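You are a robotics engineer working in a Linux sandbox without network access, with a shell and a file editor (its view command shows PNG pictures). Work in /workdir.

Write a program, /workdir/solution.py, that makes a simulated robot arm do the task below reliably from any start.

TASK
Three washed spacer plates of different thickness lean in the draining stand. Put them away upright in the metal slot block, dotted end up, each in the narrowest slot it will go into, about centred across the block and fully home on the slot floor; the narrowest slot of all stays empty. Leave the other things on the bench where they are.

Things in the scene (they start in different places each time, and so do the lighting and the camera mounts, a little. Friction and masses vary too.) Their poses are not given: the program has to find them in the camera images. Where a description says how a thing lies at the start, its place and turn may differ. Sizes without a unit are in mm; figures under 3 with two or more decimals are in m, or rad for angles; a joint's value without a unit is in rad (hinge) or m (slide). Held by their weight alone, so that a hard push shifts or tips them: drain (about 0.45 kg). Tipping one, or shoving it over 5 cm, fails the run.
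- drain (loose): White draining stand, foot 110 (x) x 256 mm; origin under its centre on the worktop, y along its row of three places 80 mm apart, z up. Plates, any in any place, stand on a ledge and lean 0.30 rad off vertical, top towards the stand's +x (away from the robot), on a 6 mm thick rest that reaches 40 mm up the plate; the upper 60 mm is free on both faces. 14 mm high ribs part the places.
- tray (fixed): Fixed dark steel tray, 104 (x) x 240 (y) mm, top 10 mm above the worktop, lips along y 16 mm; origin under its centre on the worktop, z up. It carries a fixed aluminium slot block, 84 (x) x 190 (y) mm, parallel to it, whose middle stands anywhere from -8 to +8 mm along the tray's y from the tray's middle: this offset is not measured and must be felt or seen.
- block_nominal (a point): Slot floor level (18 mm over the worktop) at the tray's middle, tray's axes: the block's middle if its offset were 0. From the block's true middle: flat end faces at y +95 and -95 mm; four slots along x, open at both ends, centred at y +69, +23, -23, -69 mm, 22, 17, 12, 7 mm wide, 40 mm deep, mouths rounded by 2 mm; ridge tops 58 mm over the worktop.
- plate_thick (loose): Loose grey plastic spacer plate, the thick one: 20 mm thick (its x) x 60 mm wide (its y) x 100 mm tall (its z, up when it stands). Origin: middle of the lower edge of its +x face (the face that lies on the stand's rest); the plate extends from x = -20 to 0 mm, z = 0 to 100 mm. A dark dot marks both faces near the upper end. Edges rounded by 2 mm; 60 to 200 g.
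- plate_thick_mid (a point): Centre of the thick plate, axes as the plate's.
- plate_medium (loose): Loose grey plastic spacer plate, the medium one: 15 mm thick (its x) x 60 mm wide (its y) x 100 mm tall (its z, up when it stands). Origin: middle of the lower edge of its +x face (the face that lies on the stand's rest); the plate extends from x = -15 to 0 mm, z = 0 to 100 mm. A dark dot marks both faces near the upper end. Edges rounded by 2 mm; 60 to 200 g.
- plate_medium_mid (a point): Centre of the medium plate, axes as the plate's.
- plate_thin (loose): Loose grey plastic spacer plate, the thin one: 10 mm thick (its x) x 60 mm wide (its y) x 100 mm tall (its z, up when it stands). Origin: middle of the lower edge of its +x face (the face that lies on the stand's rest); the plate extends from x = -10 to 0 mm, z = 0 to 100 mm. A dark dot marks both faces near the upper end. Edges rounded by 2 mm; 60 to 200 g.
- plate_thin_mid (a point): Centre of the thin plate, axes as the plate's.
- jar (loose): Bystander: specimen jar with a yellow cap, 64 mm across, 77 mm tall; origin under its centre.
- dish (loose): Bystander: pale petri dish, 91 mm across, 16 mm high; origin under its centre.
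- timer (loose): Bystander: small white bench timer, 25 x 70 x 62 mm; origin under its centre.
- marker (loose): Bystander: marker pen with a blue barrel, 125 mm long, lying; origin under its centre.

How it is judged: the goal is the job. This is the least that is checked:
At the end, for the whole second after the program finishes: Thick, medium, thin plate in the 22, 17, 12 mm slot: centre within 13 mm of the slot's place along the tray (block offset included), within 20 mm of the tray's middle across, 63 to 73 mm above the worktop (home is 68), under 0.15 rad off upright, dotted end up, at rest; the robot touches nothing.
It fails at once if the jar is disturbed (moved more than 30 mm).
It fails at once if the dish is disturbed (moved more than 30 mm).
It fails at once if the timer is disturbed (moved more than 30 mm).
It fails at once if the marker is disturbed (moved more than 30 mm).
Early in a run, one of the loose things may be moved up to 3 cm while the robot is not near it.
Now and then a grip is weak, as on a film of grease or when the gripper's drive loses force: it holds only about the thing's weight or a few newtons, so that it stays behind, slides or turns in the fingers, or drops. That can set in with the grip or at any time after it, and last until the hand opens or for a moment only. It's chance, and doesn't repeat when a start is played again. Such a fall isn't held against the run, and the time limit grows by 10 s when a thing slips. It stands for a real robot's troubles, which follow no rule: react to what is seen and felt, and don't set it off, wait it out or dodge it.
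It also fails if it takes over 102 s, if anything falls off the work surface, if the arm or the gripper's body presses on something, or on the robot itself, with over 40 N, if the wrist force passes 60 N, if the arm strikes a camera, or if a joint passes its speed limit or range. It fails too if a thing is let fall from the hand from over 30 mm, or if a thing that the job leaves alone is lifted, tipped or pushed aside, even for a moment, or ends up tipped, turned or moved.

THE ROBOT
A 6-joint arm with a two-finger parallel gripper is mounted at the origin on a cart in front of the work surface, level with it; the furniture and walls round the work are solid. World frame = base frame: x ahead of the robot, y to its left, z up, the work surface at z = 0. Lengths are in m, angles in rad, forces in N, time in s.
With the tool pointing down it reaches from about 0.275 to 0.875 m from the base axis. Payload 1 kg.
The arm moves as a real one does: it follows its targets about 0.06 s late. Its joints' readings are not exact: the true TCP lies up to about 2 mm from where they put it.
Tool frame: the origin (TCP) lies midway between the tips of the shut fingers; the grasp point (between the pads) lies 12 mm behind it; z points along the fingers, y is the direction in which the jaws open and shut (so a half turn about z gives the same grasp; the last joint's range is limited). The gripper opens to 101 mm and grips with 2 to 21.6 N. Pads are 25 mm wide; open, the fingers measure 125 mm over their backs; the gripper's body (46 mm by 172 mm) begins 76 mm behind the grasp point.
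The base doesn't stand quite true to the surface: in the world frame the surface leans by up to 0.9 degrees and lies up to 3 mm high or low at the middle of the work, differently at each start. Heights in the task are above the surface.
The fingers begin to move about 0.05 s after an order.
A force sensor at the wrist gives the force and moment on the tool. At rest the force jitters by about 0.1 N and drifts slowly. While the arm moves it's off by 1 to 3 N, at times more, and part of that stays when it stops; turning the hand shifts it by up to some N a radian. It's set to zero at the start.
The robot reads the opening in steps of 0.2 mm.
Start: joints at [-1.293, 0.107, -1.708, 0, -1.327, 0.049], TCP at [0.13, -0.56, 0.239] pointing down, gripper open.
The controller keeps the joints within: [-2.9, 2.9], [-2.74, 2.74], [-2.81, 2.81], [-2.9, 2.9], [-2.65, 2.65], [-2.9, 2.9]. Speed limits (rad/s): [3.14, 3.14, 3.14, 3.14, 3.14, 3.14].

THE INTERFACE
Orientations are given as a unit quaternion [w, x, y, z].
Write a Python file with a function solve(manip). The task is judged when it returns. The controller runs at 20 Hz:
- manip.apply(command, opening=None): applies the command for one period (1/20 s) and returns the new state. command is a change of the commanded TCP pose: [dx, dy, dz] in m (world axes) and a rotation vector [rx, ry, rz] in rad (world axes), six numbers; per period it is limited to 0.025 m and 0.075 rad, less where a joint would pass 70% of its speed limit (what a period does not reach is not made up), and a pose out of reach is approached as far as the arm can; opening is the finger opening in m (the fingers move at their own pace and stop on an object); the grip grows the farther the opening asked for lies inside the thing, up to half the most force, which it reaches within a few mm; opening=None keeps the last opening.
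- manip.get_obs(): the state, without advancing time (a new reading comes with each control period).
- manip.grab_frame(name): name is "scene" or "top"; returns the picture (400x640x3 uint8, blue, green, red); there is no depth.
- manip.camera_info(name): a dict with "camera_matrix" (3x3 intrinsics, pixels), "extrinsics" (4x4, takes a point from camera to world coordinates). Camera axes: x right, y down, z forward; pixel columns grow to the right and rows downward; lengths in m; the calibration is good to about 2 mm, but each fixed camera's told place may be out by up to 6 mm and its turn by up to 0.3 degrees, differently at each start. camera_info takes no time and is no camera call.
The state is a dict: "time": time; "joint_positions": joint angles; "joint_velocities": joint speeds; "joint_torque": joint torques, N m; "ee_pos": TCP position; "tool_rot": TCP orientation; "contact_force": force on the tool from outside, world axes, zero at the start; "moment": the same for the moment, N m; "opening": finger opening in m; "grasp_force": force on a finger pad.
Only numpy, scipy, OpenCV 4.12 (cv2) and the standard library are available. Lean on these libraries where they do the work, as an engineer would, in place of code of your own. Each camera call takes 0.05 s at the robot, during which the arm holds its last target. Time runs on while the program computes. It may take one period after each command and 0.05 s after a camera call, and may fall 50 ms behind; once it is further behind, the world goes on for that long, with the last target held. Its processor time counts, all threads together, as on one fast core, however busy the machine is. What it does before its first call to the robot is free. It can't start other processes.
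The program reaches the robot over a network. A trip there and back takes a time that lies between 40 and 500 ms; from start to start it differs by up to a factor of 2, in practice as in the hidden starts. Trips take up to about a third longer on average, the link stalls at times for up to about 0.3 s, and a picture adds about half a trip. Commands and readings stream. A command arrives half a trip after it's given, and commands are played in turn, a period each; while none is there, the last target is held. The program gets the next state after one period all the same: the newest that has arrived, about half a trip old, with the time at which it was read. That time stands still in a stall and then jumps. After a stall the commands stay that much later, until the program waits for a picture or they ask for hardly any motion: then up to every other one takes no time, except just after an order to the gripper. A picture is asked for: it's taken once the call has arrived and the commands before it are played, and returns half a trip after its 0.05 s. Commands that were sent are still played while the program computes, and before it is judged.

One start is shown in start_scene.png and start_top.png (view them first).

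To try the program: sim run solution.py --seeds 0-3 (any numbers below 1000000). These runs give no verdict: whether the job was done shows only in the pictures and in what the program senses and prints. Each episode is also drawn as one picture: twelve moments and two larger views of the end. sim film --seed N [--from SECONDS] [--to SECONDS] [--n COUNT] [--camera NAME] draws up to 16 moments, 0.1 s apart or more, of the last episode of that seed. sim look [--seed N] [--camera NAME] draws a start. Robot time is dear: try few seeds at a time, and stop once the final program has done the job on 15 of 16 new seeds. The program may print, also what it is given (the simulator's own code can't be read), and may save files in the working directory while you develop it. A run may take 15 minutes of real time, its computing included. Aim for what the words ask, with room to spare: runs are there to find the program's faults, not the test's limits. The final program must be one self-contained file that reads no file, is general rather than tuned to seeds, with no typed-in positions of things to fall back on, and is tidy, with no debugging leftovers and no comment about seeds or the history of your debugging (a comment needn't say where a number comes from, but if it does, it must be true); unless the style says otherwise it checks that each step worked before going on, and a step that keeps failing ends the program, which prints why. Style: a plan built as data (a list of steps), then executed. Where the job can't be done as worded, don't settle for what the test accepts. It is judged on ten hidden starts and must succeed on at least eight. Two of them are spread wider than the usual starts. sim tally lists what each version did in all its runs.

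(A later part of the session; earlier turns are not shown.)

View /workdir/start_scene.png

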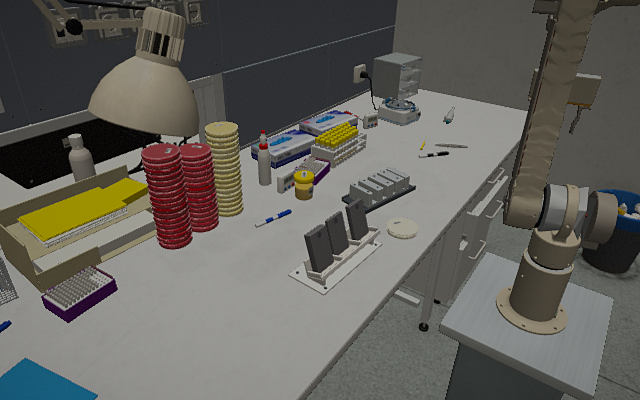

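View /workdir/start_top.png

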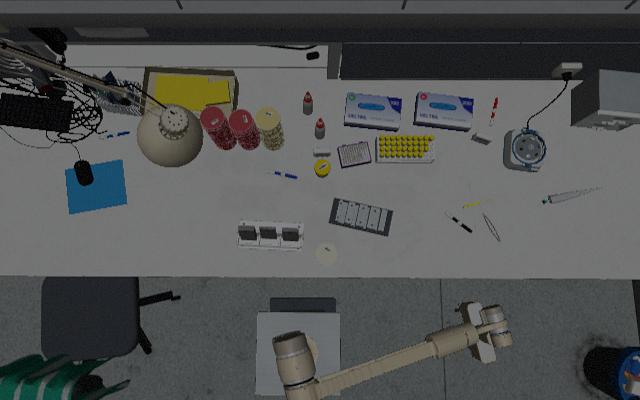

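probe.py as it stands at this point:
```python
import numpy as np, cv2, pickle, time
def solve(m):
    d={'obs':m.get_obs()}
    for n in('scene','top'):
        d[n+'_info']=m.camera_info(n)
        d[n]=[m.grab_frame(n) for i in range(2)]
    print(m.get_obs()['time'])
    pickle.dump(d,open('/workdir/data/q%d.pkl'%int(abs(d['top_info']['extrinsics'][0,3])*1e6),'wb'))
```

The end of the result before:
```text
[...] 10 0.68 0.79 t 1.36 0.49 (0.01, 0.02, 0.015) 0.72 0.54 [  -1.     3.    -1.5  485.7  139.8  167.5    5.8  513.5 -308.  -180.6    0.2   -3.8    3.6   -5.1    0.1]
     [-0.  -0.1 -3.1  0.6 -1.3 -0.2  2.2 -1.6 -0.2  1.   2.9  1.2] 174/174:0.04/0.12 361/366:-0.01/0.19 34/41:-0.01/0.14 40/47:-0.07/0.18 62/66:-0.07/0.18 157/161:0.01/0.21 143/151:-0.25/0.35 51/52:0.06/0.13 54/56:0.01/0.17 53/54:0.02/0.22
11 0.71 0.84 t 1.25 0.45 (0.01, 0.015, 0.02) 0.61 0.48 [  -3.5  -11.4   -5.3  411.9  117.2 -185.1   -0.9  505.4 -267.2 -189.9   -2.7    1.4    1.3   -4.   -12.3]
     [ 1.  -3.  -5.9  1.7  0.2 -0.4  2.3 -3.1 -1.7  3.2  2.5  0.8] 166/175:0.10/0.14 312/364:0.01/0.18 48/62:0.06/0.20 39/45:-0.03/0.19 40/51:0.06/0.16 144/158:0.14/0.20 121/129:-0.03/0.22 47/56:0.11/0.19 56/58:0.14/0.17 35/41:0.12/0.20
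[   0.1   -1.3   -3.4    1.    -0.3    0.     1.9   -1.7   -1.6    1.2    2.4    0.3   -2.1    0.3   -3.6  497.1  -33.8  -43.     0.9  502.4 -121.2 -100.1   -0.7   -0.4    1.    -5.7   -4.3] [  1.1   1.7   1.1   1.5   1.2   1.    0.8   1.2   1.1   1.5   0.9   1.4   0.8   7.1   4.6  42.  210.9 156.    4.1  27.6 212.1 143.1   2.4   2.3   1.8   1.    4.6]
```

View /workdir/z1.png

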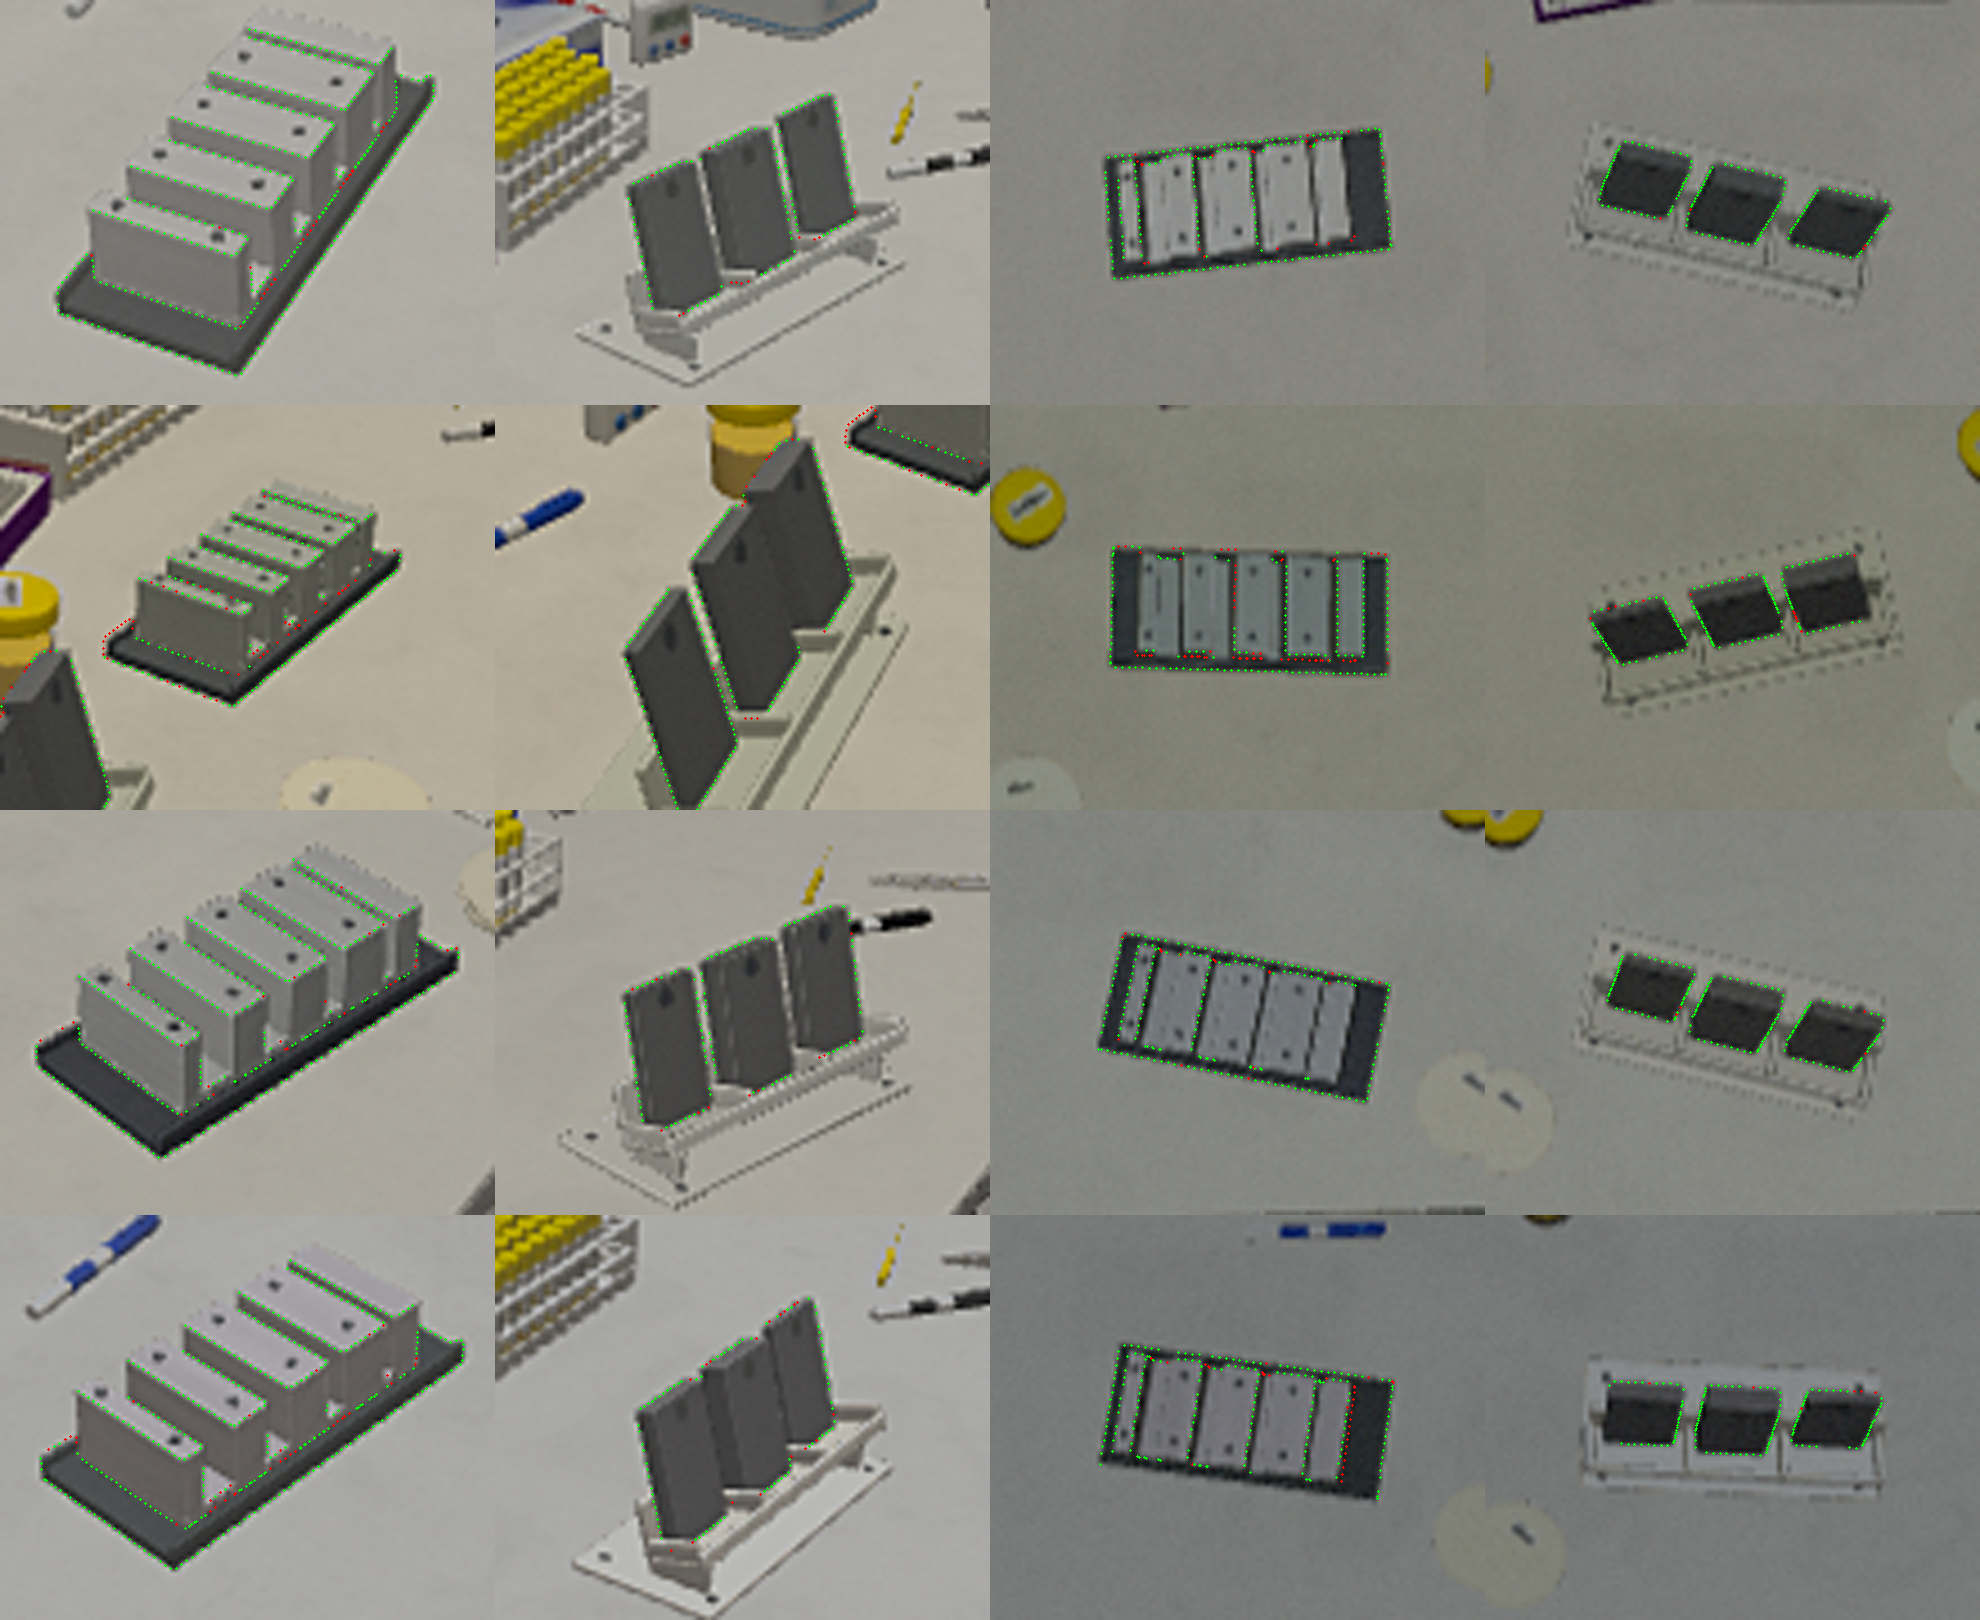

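```bash
cd /workdir; { cat vis.py; cat <<'E'
import pickle
def solve(m):
    L=[]; tag=['']
    o=m.get_obs()
    def rot(o): return Rotation.from_quat(o['tool_rot'],scalar_first=True)
    def ap(d,op=None):
        nonlocal o
        o=m.apply(d,op); L.append((tag[0],P.copy(),op,o))
    P=np.array([.13,-.56,.239])
    for i in range(20): ap(np.zeros(6))
    P=o['ee_pos'].copy(); R=rot(o)
    def go(p,r,T,op=None):
        nonlocal P,R
        n=int(T*20); s=np.linspace(0,1,n+1); s=s**3*(10-15*s+6*s*s)
        dp=p-P; dr=(r*R.inv()).as_rotvec()
        for d in np.diff(s):
            P=P+dp*d; ap(np.r_[dp*d,dr*d],op)
        R=r
    def wait(T,op=None):
        for i in range(int(T*20)): ap(np.zeros(6),op)
    # start 1, pose from the offline fit
    B=pose((.537,-.241,0),(0,0,-.0448))@pose((0,.0043,0))
    Rd=Rotation.from_matrix(B[:3,:3]@np.diag([1,-1,-1]))
    print(R.as_matrix())
    tag[0]='move'; go(carry(B,(0,0,.2)),Rd,2.5,0.0); wait(1.5)
    fr={'a':[m.grab_frame(c) for c in('scene','top')]}
    tag[0]='down'; go(carry(B,(0,0,.075)),Rd,1.2); wait(1.5)
    fr['b']=[m.grab_frame(c) for c in('scene','top')]
    f0=o['contact_force'].copy(); tag[0]='touch'
    for i in range(100):
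        P=P+[0,0,-.0004]; ap([0,0,-.0004,0,0,0])
        if o['contact_force'][2]-f0[2]>5: break
    wait(1); tag[0]='up'
    go(carry(B,(0,0,.08)),Rd,1); tag[0]='over'
    go(carry(B,(0,.095+.02,.08)),Rd,1); go(carry(B,(0,.095+.02,.04)),Rd,.8); wait(1)
    f0=o['contact_force'].copy(); tag[0]='touchy'
    for i in range(100):
        P=P+[0,-.0004,0]; ap([0,-.0004,0,0,0,0])
        if o['contact_force'][1]-f0[1]>5: break
    wait(1); tag[0]='back'
    go(carry(B,(0,.095+.02,.04)),Rd,1);go(carry(B,(0,.095+.02,.08)),Rd,.8)
    tag[0]='open'; wait(1.5,.101)
    go(carry(B,(0,.095-.025,.08)),Rd,.8)
    fr['c']=[m.grab_frame(c) for c in('scene','top')]
    tag[0]='steps'
    for k in range(3):
      for s in (1,1,-1,-1):
        go(P+np.eye(3)[k]*.001*s,Rd,.1); wait(.6)
    pickle.dump((L,fr),open('/workdir/data/log.pkl','wb'))
E
} > probe.py; sim run probe.py --seeds 1; cat > pl.py <<'E'
import pickle,numpy as np
np.set_printoptions(precision=1,suppress=True,linewidth=200,floatmode='fixed')
L,fr=pickle.load(open('data/log.pkl','rb'))
for i,(t,P,op,o) in enumerate(L):
    if i%(2 if 'touch' in t else 4)==0: print(i,t,'%.2f'%o['time'],P*1e3,(o['ee_pos']-P)*1e3,o['contact_force'],o['moment']*1e3,'%.1f %.1f'%(o['opening']*1e3,o['grasp_force']))
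import cv2
cv2.imwrite('z1.png',np.vstack([np.hstack([cv2.resize(f[60:300,250:570],None,fx=2.5,fy=2.5,interpolation=cv2.INTER_CUBIC) for f in fr[k]]) for k in 'bc']))
E
python3 pl.py
```

View /workdir/z1.png

```text
seed 1: ran (34.07 s, 0.11 s of it while the program computed)
  peaks (forces smoothed over 0.04 s; joint_speed as a share of its limit): {'wrist_N': 10.1, 'joint_speed': 0.24}
  printed:
    [[ 0.22608428 -0.97410671 -0.00142135]
     [-0.97400753 -0.22608171  0.01401381]
     [-0.01397229 -0.0017839  -0.99990079]]
seed 1 drawn, picture: /workdir/pics/film_13_1.png
1 run
0  0.00 [ 130.0 -560.0  239.0] [-0.7  6.1 -8.0] [0.0 0.0 0.0] [5.5 3.7 2.1] 100.8 0.0
4  0.18 [ 130.0 -560.0  239.0] [-0.7  6.2 -8.0] [0.0 0.5 0.1] [14.3  1.6 -2.7] 100.8 0.0
8  0.38 [ 130.0 -560.0  239.0] [-0.7  6.2 -8.2] [-0.1  0.3 -0.4] [13.1 -7.6  0.6] 100.8 0.0
12  0.56 [ 130.0 -560.0  239.0] [-0.7  6.4 -8.4] [ 0.0  0.6 -0.1] [14.3  1.4  0.1] 100.8 0.0
16  0.77 [ 130.0 -560.0  239.0] [-0.7  6.3 -8.3] [ 0.0  0.6 -0.5] [14.7 -5.1 -4.5] 100.8 0.0
20 move 0.98 [ 129.4 -553.8  230.9] [-0.1  0.1 -0.2] [-0.1  0.5 -0.3] [9.9 3.7 1.8] 100.8 0.0
24 move 1.18 [ 132.8 -551.1  230.7] [-3.5 -2.7  0.2] [-0.3  0.5 -0.3] [13.3  5.8  1.1] 100.5 0.0
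28 move 1.35 [ 147.2 -540.0  229.6] [-17.0 -13.6   2.0] [-0.3  0.2  0.1] [ 8.3 19.4 -5.0] 80.6 0.0
32 move 1.57 [ 176.0 -517.6  227.4] [-33.0 -31.9   9.8] [-0.4  0.8 -0.3] [-8.2 20.8 13.4] 49.7 0.0
36 move 1.78 [ 219.0 -484.1  224.1] [-47.6 -43.8  11.3] [-1.6  0.9  0.8] [ 7.4 23.2 -1.0] 18.8 0.0
40 move 1.98 [ 273.1 -442.0  220.0] [-62.9 -55.7  12.9] [-0.3  1.2  0.5] [10.1 24.3  3.1] 0.8 0.0
44 move 2.17 [ 333.3 -395.3  215.5] [-70.8 -61.8  13.9] [ 2.9  2.9 -0.9] [22.7 28.1  0.7] 0.5 0.0
48 move 2.38 [ 393.4 -348.5  210.9] [-71.5 -62.2  14.2] [0.3 1.4 1.6] [25.1  6.9 16.0] 0.5 0.0
52 move 2.58 [ 447.5 -306.4  206.8] [-65.6 -56.3  13.2] [ 0.7  3.0 -1.2] [31.0 -0.5 13.4] 0.5 0.0
56 move 2.77 [ 490.6 -273.0  203.5] [-55.1 -47.8  12.1] [-0.9  1.1  1.2] [ 38.4 -15.4   4.5] 0.5 0.0
60 move 2.97 [ 519.4 -250.6  201.4] [-37.8 -34.0  10.2] [-1.0  0.9  0.0] [ 42.4 -15.3  16.5] 0.5 0.0
64 move 3.17 [ 533.7 -239.4  200.3] [-19.7 -19.8   8.4] [0.5 1.3 0.1] [ 48.6 -11.2  12.7] 0.5 0.0
68 move 3.37 [ 537.2 -236.7  200.0] [-5.0 -9.9  7.6] [-0.3  0.9 -0.8] [ 44.1 -13.2  11.2] 0.5 0.0
72 move 3.58 [ 537.2 -236.7  200.0] [ 0.6 -6.4  7.4] [ 0.7  1.2 -0.6] [30.0 -1.1 22.1] 0.5 0.0
76 move 3.77 [ 537.2 -236.7  200.0] [ 0.8 -6.4  7.6] [ 0.6  1.3 -0.5] [31.0 14.9 22.7] 0.5 0.0
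80 move 3.97 [ 537.2 -236.7  200.0] [ 0.9 -6.4  7.7] [ 0.5  1.3 -0.7] [31.1 19.9 23.4] 0.5 0.0
84 move 4.17 [ 537.2 -236.7  200.0] [ 1.0 -6.3  7.6] [ 0.3  1.3 -0.6] [26.1 11.1 26.7] 0.5 0.0
88 move 4.38 [ 537.2 -236.7  200.0] [ 1.0 -6.2  7.6] [ 0.4  1.3 -0.5] [24.4 20.6 16.9] 0.5 0.0
92 move 4.57 [ 537.2 -236.7  200.0] [ 1.0 -6.2  7.6] [ 0.3  1.3 -0.6] [27.4 16.5 16.2] 0.5 0.0
96 move 4.78 [ 537.2 -236.7  200.0] [ 1.1 -6.2  7.6] [ 0.3  1.3 -0.7] [28.8  9.5 19.0] 0.5 0.0
100 down 5.58 [ 537.2 -236.7  199.9] [ 1.0 -6.2  7.6] [ 0.2  1.3 -0.4] [22.5 18.5 12.9] 0.5 0.0
104 down 5.78 [ 537.2 -236.7  191.9] [ 1.1 -6.2 15.6] [ 0.3  1.2 -0.6] [28.3 15.6 22.2] 0.5 0.0
108 down 5.97 [ 537.2 -236.7  165.6] [ 2.8 -7.0 39.8] [-0.9  0.7  0.3] [19.3  1.9  9.9] 0.5 0.0
112 down 6.18 [ 537.2 -236.7  127.8] [ 1.6 -6.5 52.5] [0.2 1.1 0.5] [26.5 24.2  8.1] 0.5 0.0
116 down 6.38 [ 537.2 -236.7   94.0] [ 0.9 -6.2 50.2] [-0.9  1.6 -0.6] [26.9 13.2  1.5] 0.5 0.0
120 down 6.58 [ 537.2 -236.7   77.0] [ 0.1 -5.8 28.6] [-0.5  1.0  0.3] [16.9  6.0 10.6] 0.5 0.0
124 down 6.78 [ 537.2 -236.7   75.0] [ 0.3 -5.9 10.6] [-0.3  1.0 -0.9] [22.6  3.1 13.9] 0.5 0.0
128 down 6.98 [ 537.2 -236.7   75.0] [ 1.5 -6.4  8.0] [ 0.5  0.9 -0.0] [28.9  5.4 19.0] 0.5 0.0
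132 down 7.15 [ 537.2 -236.7   75.0] [ 1.2 -6.3  7.6] [ 0.3  0.9 -0.1] [25.5 10.0 16.4] 0.5 0.0
136 down 7.36 [ 537.2 -236.7   75.0] [ 1.2 -6.3  7.6] [-0.2  0.6  0.2] [29.2  5.7  9.5] 0.5 0.0
140 down 7.58 [ 537.2 -236.7   75.0] [ 1.1 -6.2  7.6] [-0.0  0.7  0.1] [17.4  5.8 13.4] 0.5 0.0
144 down 7.78 [ 537.2 -236.7   75.0] [ 1.1 -6.2  7.6] [0.1 0.5 0.1] [24.7  0.1  7.4] 0.5 0.0
148 down 7.97 [ 537.2 -236.7   75.0] [ 1.1 -6.2  7.6] [0.3 0.6 0.1] [21.5  4.8 13.0] 0.5 0.0
152 down 8.18 [ 537.2 -236.7   75.0] [ 1.1 -6.2  7.6] [0.4 0.7 0.1] [16.1  0.4  8.5] 0.5 0.0
154 touch 8.89 [ 537.2 -236.7   74.6] [ 1.0 -6.1  7.9] [0.2 0.6 0.2] [19.7  1.4  9.5] 0.5 0.0
156 touch 8.99 [ 537.2 -236.7   73.8] [ 1.0 -6.2  8.7] [0.1 0.8 0.2] [20.8  2.4 10.1] 0.5 0.0
158 touch 9.10 [ 537.2 -236.7   73.0] [ 1.0 -6.2  9.4] [0.0 0.6 0.2] [22.5  3.7  7.4] 0.5 0.0
160 touch 9.20 [ 537.2 -236.7   72.2] [ 1.2 -6.2  9.8] [0.4 0.8 0.6] [25.2 -3.9 12.8] 0.5 0.0
162 touch 9.27 [ 537.2 -236.7   71.4] [ 1.1 -6.2  9.9] [0.2 1.0 0.1] [16.5  3.9 11.0] 0.5 0.0
164 touch 9.38 [ 537.2 -236.7   70.6] [ 1.0 -6.1  9.5] [-0.3  0.8  0.0] [26.6 11.5  5.9] 0.5 0.0
166 touch 9.47 [ 537.2 -236.7   69.8] [ 1.1 -6.2  9.6] [ 0.1  1.0 -0.1] [16.4  9.9  4.5] 0.5 0.0
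168 touch 9.59 [ 537.2 -236.7   69.0] [ 1.0 -6.2  9.3] [0.2 1.1 0.3] [24.4  0.5 15.4] 0.5 0.0
170 touch 9.68 [ 537.2 -236.7   68.2] [ 1.0 -6.2  9.4] [0.6 0.9 0.0] [20.6  4.3 16.2] 0.5 0.0
172 touch 9.79 [ 537.2 -236.7   67.4] [ 1.0 -6.2  9.5] [0.1 0.6 0.7] [23.2  3.4  9.5] 0.5 0.0
174 touch 9.88 [ 537.2 -236.7   66.6] [ 1.2 -6.2  9.7] [0.2 0.8 0.4] [19.1 -0.1  8.1] 0.5 0.0
176 touch 9.97 [ 537.2 -236.7   65.8] [ 1.0 -6.2  9.6] [-0.1  0.8 -0.3] [22.7 12.1  7.4] 0.5 0.0
178 touch 10.08 [ 537.2 -236.7   65.0] [ 1.1 -6.2  9.5] [ 0.6  0.7 -0.0] [21.2 -0.7 12.1] 0.5 0.0
180 touch 10.18 [ 537.2 -236.7   64.2] [ 1.1 -6.2  9.6] [0.4 0.9 0.5] [26.2  0.9  4.9] 0.5 0.0
182 touch 10.30 [ 537.2 -236.7   63.4] [ 1.1 -6.2  9.4] [ 0.8  0.4 -0.1] [18.9  6.5  9.4] 0.5 0.0
184 touch 10.35 [ 537.2 -236.7   62.6] [ 1.1 -6.2  9.8] [0.5 0.5 0.1] [16.9  0.0  8.8] 0.5 0.0
186 touch 10.48 [ 537.2 -236.7   61.8] [ 1.1 -6.2  9.6] [0.8 0.7 0.2] [26.4 -1.7 16.9] 0.5 0.0
188 touch 10.57 [ 537.2 -236.7   61.0] [ 1.1 -6.2  9.6] [ 0.4  1.0 -0.2] [18.3  3.1 19.3] 0.5 0.0
190 touch 10.68 [ 537.2 -236.7   60.2] [ 1.0 -6.2  9.6] [0.3 0.5 0.0] [25.6  9.6 10.7] 0.5 0.0
192 touch 10.78 [ 537.2 -236.7   59.4] [ 1.1 -6.2  9.6] [ 0.2  1.0 -0.1] [19.9  7.6  8.7] 0.5 0.0
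194 touch 10.89 [ 537.2 -236.7   58.6] [ 1.1 -6.2  9.5] [ 0.7  0.9 -0.1] [19.9  4.7  9.0] 0.5 0.0
196 touch 10.99 [ 537.2 -236.7   57.8] [ 1.1 -6.2  9.5] [0.7 0.7 0.0] [22.3  2.1 13.2] 0.5 0.0
198 touch 11.09 [ 537.2 -236.7   57.0] [ 1.1 -6.2  9.5] [ 0.4  0.7 -0.0] [24.6  8.8 18.0] 0.5 0.0
200 touch 11.19 [ 537.2 -236.7   56.2] [ 1.1 -6.2  9.5] [0.4 1.0 0.1] [25.1  1.9 10.1] 0.5 0.0
202 touch 11.25 [ 537.2 -236.7   55.4] [ 1.1 -6.2  9.8] [0.6 0.8 0.0] [29.0 12.5  9.2] 0.5 0.0
204 touch 11.39 [ 537.2 -236.7   54.6] [ 1.0 -6.2  9.5] [ 0.8  0.6 -0.4] [21.4  7.5 13.2] 0.5 0.0
206 touch 11.49 [ 537.2 -236.7   53.8] [ 1.1 -6.2  9.5] [ 0.6  0.5 -0.3] [26.4  8.0 11.6] 0.5 0.0
208 touch 11.58 [ 537.2 -236.7   53.0] [ 1.1 -6.2  9.6] [ 0.5  0.7 -0.1] [20.8 10.1  9.2] 0.5 0.0
210 touch 11.69 [ 537.2 -236.7   52.2] [ 1.1 -6.2  9.5] [ 0.2  0.5 -0.5] [19.1  7.4 11.6] 0.5 0.0
212 touch 11.78 [ 537.2 -236.7   51.4] [ 1.1 -6.2  9.6] [ 0.4  0.7 -0.4] [26.5 11.8 16.1] 0.5 0.0
214 touch 11.89 [ 537.2 -236.7   50.6] [ 1.1 -6.2  9.5] [0.3 0.7 0.0] [22.9  5.9  7.3] 0.5 0.0
216 touch 11.99 [ 537.2 -236.7   49.8] [ 1.1 -6.2  9.5] [ 0.7  0.1 -0.2] [21.4  8.5  8.9] 0.5 0.0
218 touch 12.07 [ 537.2 -236.7   49.0] [ 1.1 -6.2  9.7] [ 0.5  0.5 -0.3] [18.4  8.9  6.9] 0.5 0.0
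220 touch 12.19 [ 537.2 -236.7   48.2] [ 1.5 -6.4 10.3] [-0.1  0.9  1.5] [77.6 78.6 -5.0] 0.5 0.7
222 touch 12.27 [ 537.2 -236.7   47.4] [ 1.5 -6.4 11.1] [-0.3  1.1  2.1] [115.5 191.8   4.4] 0.5 1.0
224 touch 12.39 [ 537.2 -236.7   46.6] [ 1.5 -6.4 11.9] [-1.3  1.6  6.0] [244.3 403.6 -10.4] 0.5 3.1
226 touch 12.49 [ 537.2 -236.7   46.6] [ 1.6 -6.4 11.9] [-2.2  2.0  7.5] [303.8 554.0  -4.1] 0.5 3.5
228 touch 12.59 [ 537.2 -236.7   46.6] [ 1.5 -6.4 11.8] [-2.6  2.7  9.5] [385.7 654.5  -6.9] 0.5 4.7
230 touch 12.68 [ 537.2 -236.7   46.6] [ 1.6 -6.4 11.8] [-2.8  2.6  9.9] [391.4 683.3 -10.2] 0.5 4.8
232 touch 12.78 [ 537.2 -236.7   46.6] [ 1.5 -6.4 11.8] [-3.0  2.6  9.7] [390.0 690.7  -8.6] 0.5 4.7
234 touch 12.89 [ 537.2 -236.7   46.6] [ 1.6 -6.4 11.8] [-2.8  2.5  9.6] [391.6 694.5 -10.2] 0.5 4.7
236 touch 12.99 [ 537.2 -236.7   46.6] [ 1.5 -6.4 11.8] [-2.8  2.6  9.8] [396.4 688.4  -6.0] 0.5 4.8
238 touch 13.09 [ 537.2 -236.7   46.6] [ 1.6 -6.4 11.8] [-2.8  2.7  9.7] [395.1 700.3  -5.0] 0.5 4.7
240 touch 13.18 [ 537.2 -236.7   46.6] [ 1.6 -6.4 11.8] [-2.9  2.6  9.8] [402.1 696.9  -2.8] 0.5 4.8
242 touch 13.29 [ 537.2 -236.7   46.6] [ 1.5 -6.4 11.8] [-2.9  2.6  9.8] [399.8 686.3  -5.4] 0.5 4.8
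244 touch 13.38 [ 537.2 -236.7   46.6] [ 1.5 -6.4 11.8] [-2.9  2.7  9.8] [395.5 691.9  -5.3] 0.5 4.8
248 up 13.58 [ 537.2 -236.7   48.5] [ 1.6 -6.4  9.9] [-3.0  2.5  9.8] [402.3 688.3  -3.4] 0.5 4.8
252 up 13.78 [ 537.2 -236.7   57.2] [ 1.6 -6.4  1.2] [-2.4  2.3  8.7] [346.9 597.5  -5.0] 0.5 4.2
256 up 13.97 [ 537.2 -236.7   69.4] [ -0.1  -5.7 -10.4] [0.2 1.2 0.1] [28.0  9.1 16.5] 0.5 0.0
260 up 14.18 [ 537.2 -236.7   78.1] [ 0.5 -5.9 -5.2] [2.2 0.3 1.3] [23.7  1.7 15.7] 0.5 0.0
264 up 14.39 [ 537.2 -236.7   80.0] [ 1.1 -6.1  4.4] [-0.1  0.6  0.3] [20.9 12.2  4.8] 0.5 0.0
268 over 14.58 [ 537.5 -230.1   80.0] [  0.8 -12.7   7.6] [ 0.0  1.1 -0.4] [23.0 15.8 14.7] 0.5 0.0
272 over 14.79 [ 538.8 -200.2   80.0] [  0.1 -40.1   8.1] [ 1.0 -0.4 -0.1] [-34.6   8.0  10.1] 0.5 0.0
276 over 14.97 [ 540.7 -158.3   80.0] [ -1.1 -59.4   8.0] [ 0.3 -0.2  0.2] [-7.4 12.2  8.4] 0.5 0.0
280 over 15.19 [ 542.0 -128.5   80.0] [ -0.3 -43.6   8.3] [-0.3  0.2 -1.8] [33.6 12.1 15.6] 0.5 0.0
284 over 15.39 [ 542.3 -121.8   80.0] [  1.0 -15.4   8.4] [1.1 1.0 0.6] [81.2  7.6 12.6] 0.5 0.0
288 over 15.53 [ 542.3 -121.8   75.9] [ 1.3 -6.2 12.2] [ 0.1  1.4 -0.3] [62.6  4.6  9.8] 0.5 0.0
292 over 15.78 [ 542.3 -121.8   60.0] [ 2.1 -6.4 27.0] [ 0.2  0.9 -0.6] [26.1 10.0 18.0] 0.5 0.0
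296 over 15.97 [ 542.3 -121.8   44.1] [ 1.4 -6.4 29.9] [0.0 0.0 0.9] [22.8  5.3  8.0] 0.5 0.0
300 over 16.18 [ 542.3 -121.8   40.0] [ 0.2 -6.2 13.7] [-0.9  1.5 -0.3] [23.6  8.9 14.1] 0.5 0.0
304 over 16.38 [ 542.3 -121.8   40.0] [ 0.6 -6.2  7.1] [ 0.3  0.7 -0.3] [26.5  9.1 16.5] 0.5 0.0
308 over 16.59 [ 542.3 -121.8   40.0] [ 0.7 -6.2  7.1] [-0.1  0.9 -0.2] [21.8 15.3 16.9] 0.5 0.0
312 over 16.79 [ 542.3 -121.8   40.0] [ 0.9 -6.2  7.3] [-0.0  0.7 -0.1] [29.7 11.5 10.7] 0.5 0.0
316 over 17.00 [ 542.3 -121.8   40.0] [ 1.1 -6.3  7.5] [0.0 0.7 0.1] [24.0 11.7  9.5] 0.5 0.0
320 over 17.19 [ 542.3 -121.8   40.0] [ 1.2 -6.3  7.6] [ 0.1  0.9 -0.1] [23.1 -0.1 14.5] 0.5 0.0
322 touchy 17.27 [ 542.3 -122.6   40.0] [ 1.1 -5.5  7.6] [-0.1  0.7  0.1] [19.6  8.2  7.4] 0.5 0.0
324 touchy 17.39 [ 542.3 -123.4   40.0] [ 1.1 -4.7  7.6] [ 0.1  0.6 -0.1] [19.3  8.5 14.8] 0.5 0.0
326 touchy 17.49 [ 542.3 -124.2   40.0] [ 1.1 -4.0  7.6] [ 0.3  0.8 -0.1] [38.1 15.1  7.7] 0.5 0.0
328 touchy 17.57 [ 542.3 -125.0   40.0] [ 0.9 -3.9  7.6] [-0.1  0.9 -0.1] [18.0  2.6 10.4] 0.5 0.0
330 touchy 17.65 [ 542.3 -125.8   40.0] [ 0.7 -3.7  7.6] [-0.1  0.7 -0.1] [25.8  7.3 17.5] 0.5 0.0
332 touchy 17.79 [ 542.3 -126.6   40.0] [ 0.7 -4.1  7.6] [ 0.3  1.2 -0.2] [26.0  5.1 17.7] 0.5 0.0
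334 touchy 17.88 [ 542.3 -127.4   40.0] [ 0.9 -4.1  7.7] [0.7 1.3 0.3] [21.8  5.1 10.9] 0.5 0.0
336 touchy 17.99 [ 542.3 -128.2   40.0] [ 1.0 -4.2  7.6] [ 0.1  1.1 -0.1] [28.3  4.5 14.3] 0.5 0.0
338 touchy 18.08 [ 542.3 -129.0   40.0] [ 1.0 -4.0  7.6] [0.4 1.5 0.0] [145.8  12.0  17.4] 0.5 0.4
340 touchy 18.18 [ 542.3 -129.8   40.0] [ 1.0 -3.2  7.6] [0.1 2.4 0.4] [306.4   9.3  29.9] 0.5 0.7
342 touchy 18.26 [ 542.3 -130.6   40.0] [ 1.0 -2.4  7.6] [0.2 3.3 0.8] [488.0  20.8  35.2] 0.5 1.2
344 touchy 18.38 [ 542.3 -131.4   40.0] [ 1.0 -1.6  7.6] [-0.0  4.8  1.4] [810.7  41.5  58.8] 0.5 2.1
346 touchy 18.48 [ 542.3 -132.2   40.0] [ 1.0 -0.9  7.6] [-0.2  6.6  1.9] [1141.8   45.5   71.3] 0.5 2.9
348 touchy 18.59 [ 542.3 -132.2   40.0] [ 0.9 -0.8  7.6] [-0.4  8.2  2.1] [1402.2   60.8   81.6] 0.5 3.6
350 touchy 18.68 [ 542.3 -132.2   40.0] [ 0.9 -0.9  7.6] [-0.2  8.7  2.5] [1555.5   77.1   89.5] 0.5 4.0
352 touchy 18.78 [ 542.3 -132.2   40.0] [ 0.9 -0.9  7.6] [-0.5  9.1  2.5] [1600.7   78.8   90.3] 0.5 4.1
354 touchy 18.88 [ 542.3 -132.2   40.0] [ 0.9 -0.9  7.6] [-0.4  9.0  2.5] [1609.4   78.5   89.0] 0.5 4.2
356 touchy 18.99 [ 542.3 -132.2   40.0] [ 0.9 -0.9  7.6] [-0.3  9.0  2.4] [1599.9   72.5   86.0] 0.5 4.1
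358 touchy 19.09 [ 542.3 -132.2   40.0] [ 0.9 -0.9  7.6] [-0.3  8.9  2.5] [1598.8   73.9   89.5] 0.5 4.2
360 touchy 19.17 [ 542.3 -132.2   40.0] [ 0.9 -0.9  7.6] [-0.3  8.9  2.5] [1611.3   78.6   89.9] 0.5 4.2
362 touchy 19.30 [ 542.3 -132.2   40.0] [ 0.9 -0.9  7.6] [-0.3  8.9  2.4] [1596.6   74.4   88.8] 0.5 4.2
364 touchy 19.38 [ 542.3 -132.2   40.0] [ 1.0 -0.9  7.6] [-0.3  8.9  2.5] [1604.3   73.6   84.7] 0.5 4.2
366 touchy 19.49 [ 542.3 -132.2   40.0] [ 0.9 -0.9  7.6] [-0.2  8.9  2.5] [1605.8   75.2   94.3] 0.5 4.2
368 back 19.59 [ 542.3 -132.1   40.0] [ 0.9 -1.0  7.6] [-0.3  8.8  2.5] [1601.7   81.3   88.0] 0.5 4.2
372 back 19.78 [ 542.3 -130.5   40.0] [ 0.9 -2.6  7.6] [-0.4  8.9  2.6] [1606.9   72.1   82.9] 0.5 4.2
376 back 19.99 [ 542.3 -127.0   40.0] [ 0.9 -6.1  7.6] [-0.6  7.8  2.4] [1409.9  112.6   74.6] 0.5 3.7
380 back 20.18 [ 542.3 -123.5   40.0] [ 0.9 -9.5  7.6] [-0.8  4.5  1.5] [773.3 169.8  46.3] 0.5 1.9
384 back 20.38 [ 542.3 -121.9   40.0] [  1.6 -11.1   7.4] [ 0.8  0.3 -0.2] [ 9.8  0.0 11.6] 0.5 0.0
388 back 20.59 [ 542.3 -121.8   40.6] [ 1.5 -7.9  7.1] [ 0.3  0.0 -0.0] [27.5 12.2  9.6] 0.5 0.0
392 back 20.79 [ 542.3 -121.8   51.0] [ 1.2 -6.7 -3.3] [0.3 0.4 0.5] [14.1 -5.2  7.6] 0.5 0.0
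396 back 20.98 [ 542.3 -121.8   69.0] [ -0.8  -6.0 -15.7] [ 0.4  0.4 -0.8] [18.2 21.3 15.1] 0.5 0.0
400 back 21.18 [ 542.3 -121.8   79.4] [ 1.1 -6.2 -6.7] [ 0.0  1.0 -1.6] [27.7  1.0 15.1] 0.5 0.0
404 open 21.39 [ 542.3 -121.8   80.0] [ 1.7 -6.3  6.9] [-0.1  0.6  0.3] [21.1  7.1 14.3] 0.5 0.0
408 open 21.59 [ 542.3 -121.8   80.0] [ 0.7 -6.1  7.5] [ 0.3  0.8 -0.1] [27.0 15.6 15.0] 4.4 0.0
412 open 21.79 [ 542.3 -121.8   80.0] [ 0.8 -6.1  7.5] [ 0.6  1.1 -0.0] [20.4  0.1 16.5] 31.2 0.0
416 open 21.99 [ 542.3 -121.8   80.0] [ 1.0 -6.1  7.6] [ 0.1  0.6 -0.0] [19.4 11.3 13.6] 59.7 0.0
420 open 22.17 [ 542.3 -121.8   80.0] [ 1.0 -6.1  7.6] [ 0.4  0.8 -0.0] [18.0  8.0 14.2] 84.8 0.0
424 open 22.38 [ 542.3 -121.8   80.0] [ 1.0 -6.1  7.5] [0.3 0.6 0.0] [20.4 -3.5 15.0] 100.5 0.0
428 open 22.55 [ 542.3 -121.8   80.0] [ 0.9 -6.1  7.5] [ 0.3  0.7 -0.0] [18.8 12.5 17.9] 100.8 0.0
432 open 22.78 [ 542.3 -121.8   80.0] [ 0.9 -6.1  7.5] [0.3 0.9 0.1] [15.3  6.0  7.5] 100.8 0.0
436 open 22.99 [ 542.1 -126.5   80.0] [ 1.1 -1.4  7.5] [0.5 0.9 0.1] [21.7  4.9 11.8] 100.8 0.0
440 open 23.19 [ 541.3 -144.3   80.0] [ 1.8 14.5  7.3] [ 1.0  1.3 -0.1] [60.6  5.5 20.2] 100.8 0.0
444 open 23.39 [ 540.5 -162.1   80.0] [ 2.0 16.0  7.5] [-0.3  0.9  0.1] [25.4  6.0 18.3] 100.8 0.0
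448 open 23.59 [ 540.3 -166.8   80.0] [1.2 0.5 7.4] [-0.1  0.4  0.6] [ 5.2  9.6 11.6] 100.8 0.0
452 steps 24.35 [ 541.3 -166.8   80.0] [ 0.0 -6.2  7.5] [0.3 0.6 0.0] [28.0 11.7  9.2] 100.8 0.0
456 steps 24.57 [ 541.3 -166.8   80.0] [ 1.2 -6.2  7.9] [ 0.1  0.8 -0.2] [26.8 18.4 17.4] 100.8 0.0
460 steps 24.76 [ 541.3 -166.8   80.0] [ 1.3 -6.2  7.8] [ 0.7  1.0 -0.4] [22.8 -0.5 12.6] 100.8 0.0
464 steps 24.98 [ 542.3 -166.8   80.0] [ 0.1 -6.2  7.7] [ 0.5  0.7 -0.3] [20.5  5.0 14.7] 100.8 0.0
468 steps 25.18 [ 542.3 -166.8   80.0] [ 0.5 -6.1  7.5] [0.8 0.9 0.2] [20.5 -0.5 17.6] 100.8 0.0
472 steps 25.37 [ 542.3 -166.8   80.0] [ 1.0 -6.2  7.4] [0.5 1.0 0.0] [27.3 -0.8 17.3] 100.8 0.0
476 steps 25.57 [ 542.3 -166.8   80.0] [ 0.9 -6.1  7.5] [0.3 1.0 0.0] [22.4  7.2 11.8] 100.8 0.0
480 steps 25.77 [ 541.3 -166.8   80.0] [ 2.0 -6.2  7.5] [0.5 1.0 0.1] [27.4 -4.3 16.0] 100.8 0.0
484 steps 25.93 [ 541.3 -166.8   80.0] [ 1.7 -6.1  8.0] [0.2 1.2 0.2] [27.6 24.3 20.7] 100.8 0.0
488 steps 26.17 [ 541.3 -166.8   80.0] [ 1.4 -6.0  7.6] [ 0.4  0.8 -0.3] [25.0  1.0 12.9] 100.8 0.0
492 steps 26.38 [ 540.3 -166.8   80.0] [ 2.2 -6.0  7.7] [ 0.4  0.8 -0.4] [29.3  9.1 16.0] 100.8 0.0
496 steps 26.56 [ 540.3 -166.8   80.0] [ 1.7 -6.1  7.6] [ 0.2  0.5 -0.7] [22.7 -3.4 14.6] 100.8 0.0
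500 steps 26.77 [ 540.3 -166.8   80.0] [ 0.9 -6.2  7.7] [0.3 0.6 0.2] [18.5 14.6 16.2] 100.8 0.0
504 steps 26.98 [ 540.3 -166.8   80.0] [ 1.0 -6.2  7.6] [ 0.4  0.7 -0.1] [22.4  2.9 12.7] 100.8 0.0
508 steps 27.18 [ 540.3 -165.8   80.0] [ 1.0 -7.2  7.6] [ 0.3  0.6 -0.2] [21.1  6.6  8.0] 100.8 0.0
512 steps 27.36 [ 540.3 -165.8   80.0] [ 1.0 -6.6  7.6] [ 0.4  0.7 -0.3] [27.0 10.2 10.5] 100.8 0.0
516 steps 27.57 [ 540.3 -165.8   80.0] [ 1.0 -6.5  7.5] [ 0.3  0.7 -0.3] [22.7 15.4  8.9] 100.8 0.0
520 steps 27.77 [ 540.3 -164.8   80.0] [ 1.1 -7.3  7.6] [ 0.2  0.7 -0.3] [23.0  7.6  9.6] 100.8 0.0
524 steps 27.98 [ 540.3 -164.8   80.0] [ 1.0 -6.7  7.5] [ 0.2  0.6 -0.2] [16.5 12.0  5.3] 100.8 0.0
528 steps 28.13 [ 540.3 -164.8   80.0] [ 1.1 -6.2  7.6] [ 0.7  0.6 -0.0] [ 7.9  9.3 14.2] 100.8 0.0
532 steps 28.35 [ 540.3 -164.8   80.0] [ 1.1 -6.0  7.6] [ 0.9  0.6 -0.2] [22.8 13.3 11.9] 100.8 0.0
536 steps 28.57 [ 540.3 -165.8   80.0] [ 1.1 -5.0  7.6] [ 0.5  0.5 -0.2] [29.4  9.2  8.8] 100.8 0.0
540 steps 28.77 [ 540.3 -165.8   80.0] [ 0.8 -5.9  7.5] [ 0.6  0.5 -0.0] [ 7.6 14.0 11.5] 100.8 0.0
544 steps 28.96 [ 540.3 -165.8   80.0] [ 0.8 -5.9  7.6] [ 0.6  0.7 -0.3] [27.2 17.2 11.2] 100.8 0.0
548 steps 29.18 [ 540.3 -166.8   80.0] [ 0.9 -5.1  7.4] [ 0.5  1.1 -0.3] [25.3  0.1 26.0] 100.8 0.0
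552 steps 29.38 [ 540.3 -166.8   80.0] [ 1.0 -5.6  7.5] [ 0.5  1.6 -0.1] [29.1  8.2 11.8] 100.8 0.0
556 steps 29.57 [ 540.3 -166.8   80.0] [ 1.0 -6.3  7.5] [ 0.8  0.9 -0.2] [29.7  3.3 14.1] 100.8 0.0
560 steps 29.77 [ 540.3 -166.8   80.0] [ 1.0 -6.4  7.6] [ 0.2  0.8 -0.2] [18.1 15.1 17.8] 100.8 0.0
564 steps 29.96 [ 540.3 -166.8   81.0] [ 1.0 -6.4  6.5] [ 0.5  0.8 -0.2] [21.2  6.2 13.8] 100.8 0.0
568 steps 30.18 [ 540.3 -166.8   81.0] [ 0.9 -6.3  7.1] [-0.0  1.0 -0.0] [22.3  1.2  9.0] 100.8 0.0
572 steps 30.38 [ 540.3 -166.8   81.0] [ 1.0 -6.3  7.3] [ 0.5  1.1 -0.1] [25.2  9.6 19.1] 100.8 0.0
576 steps 30.57 [ 540.3 -166.8   82.0] [ 1.0 -6.3  6.5] [ 0.7  1.1 -0.3] [25.6  9.0 23.5] 100.8 0.0
580 steps 30.75 [ 540.3 -166.8   82.0] [ 0.9 -6.3  6.8] [ 0.1  1.2 -0.5] [29.5 10.9 21.2] 100.8 0.0
584 steps 30.98 [ 540.3 -166.8   82.0] [ 1.2 -6.4  7.8] [ 0.7  0.7 -0.3] [19.6 11.8 16.6] 100.8 0.0
588 steps 31.18 [ 540.3 -166.8   82.0] [ 1.3 -6.4  7.9] [ 0.5  1.0 -0.1] [22.8  2.5  8.6] 100.8 0.0
592 steps 31.38 [ 540.3 -166.8   81.0] [ 1.4 -6.3  8.9] [0.4 0.6 0.0] [23.8 -0.8 10.3] 100.8 0.0
596 steps 31.57 [ 540.3 -166.8   81.0] [ 1.6 -6.4  8.4] [ 0.3  0.5 -0.3] [18.6  9.8  5.0] 100.8 0.0
600 steps 31.77 [ 540.3 -166.8   81.0] [ 1.5 -6.4  8.3] [ 0.0  0.6 -0.1] [20.7 13.7  8.6] 100.8 0.0
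604 steps 31.98 [ 540.3 -166.8   80.0] [ 1.2 -6.2  8.8] [-0.1  1.0 -0.1] [23.6 10.8 14.6] 100.8 0.0
608 steps 32.16 [ 540.3 -166.8   80.0] [ 1.2 -6.3  8.5] [-0.0  0.7 -0.1] [18.8  5.5 17.6] 100.8 0.0
612 steps 32.37 [ 540.3 -166.8   80.0] [ 0.9 -6.1  7.4] [ 0.1  1.0 -0.0] [23.7  1.5 14.1] 100.8 0.0
616 steps 32.56 [ 540.3 -166.8   80.0] [ 0.7 -6.1  7.2] [-0.1  0.8 -0.0] [20.6 10.0 14.5] 100.8 0.0
```

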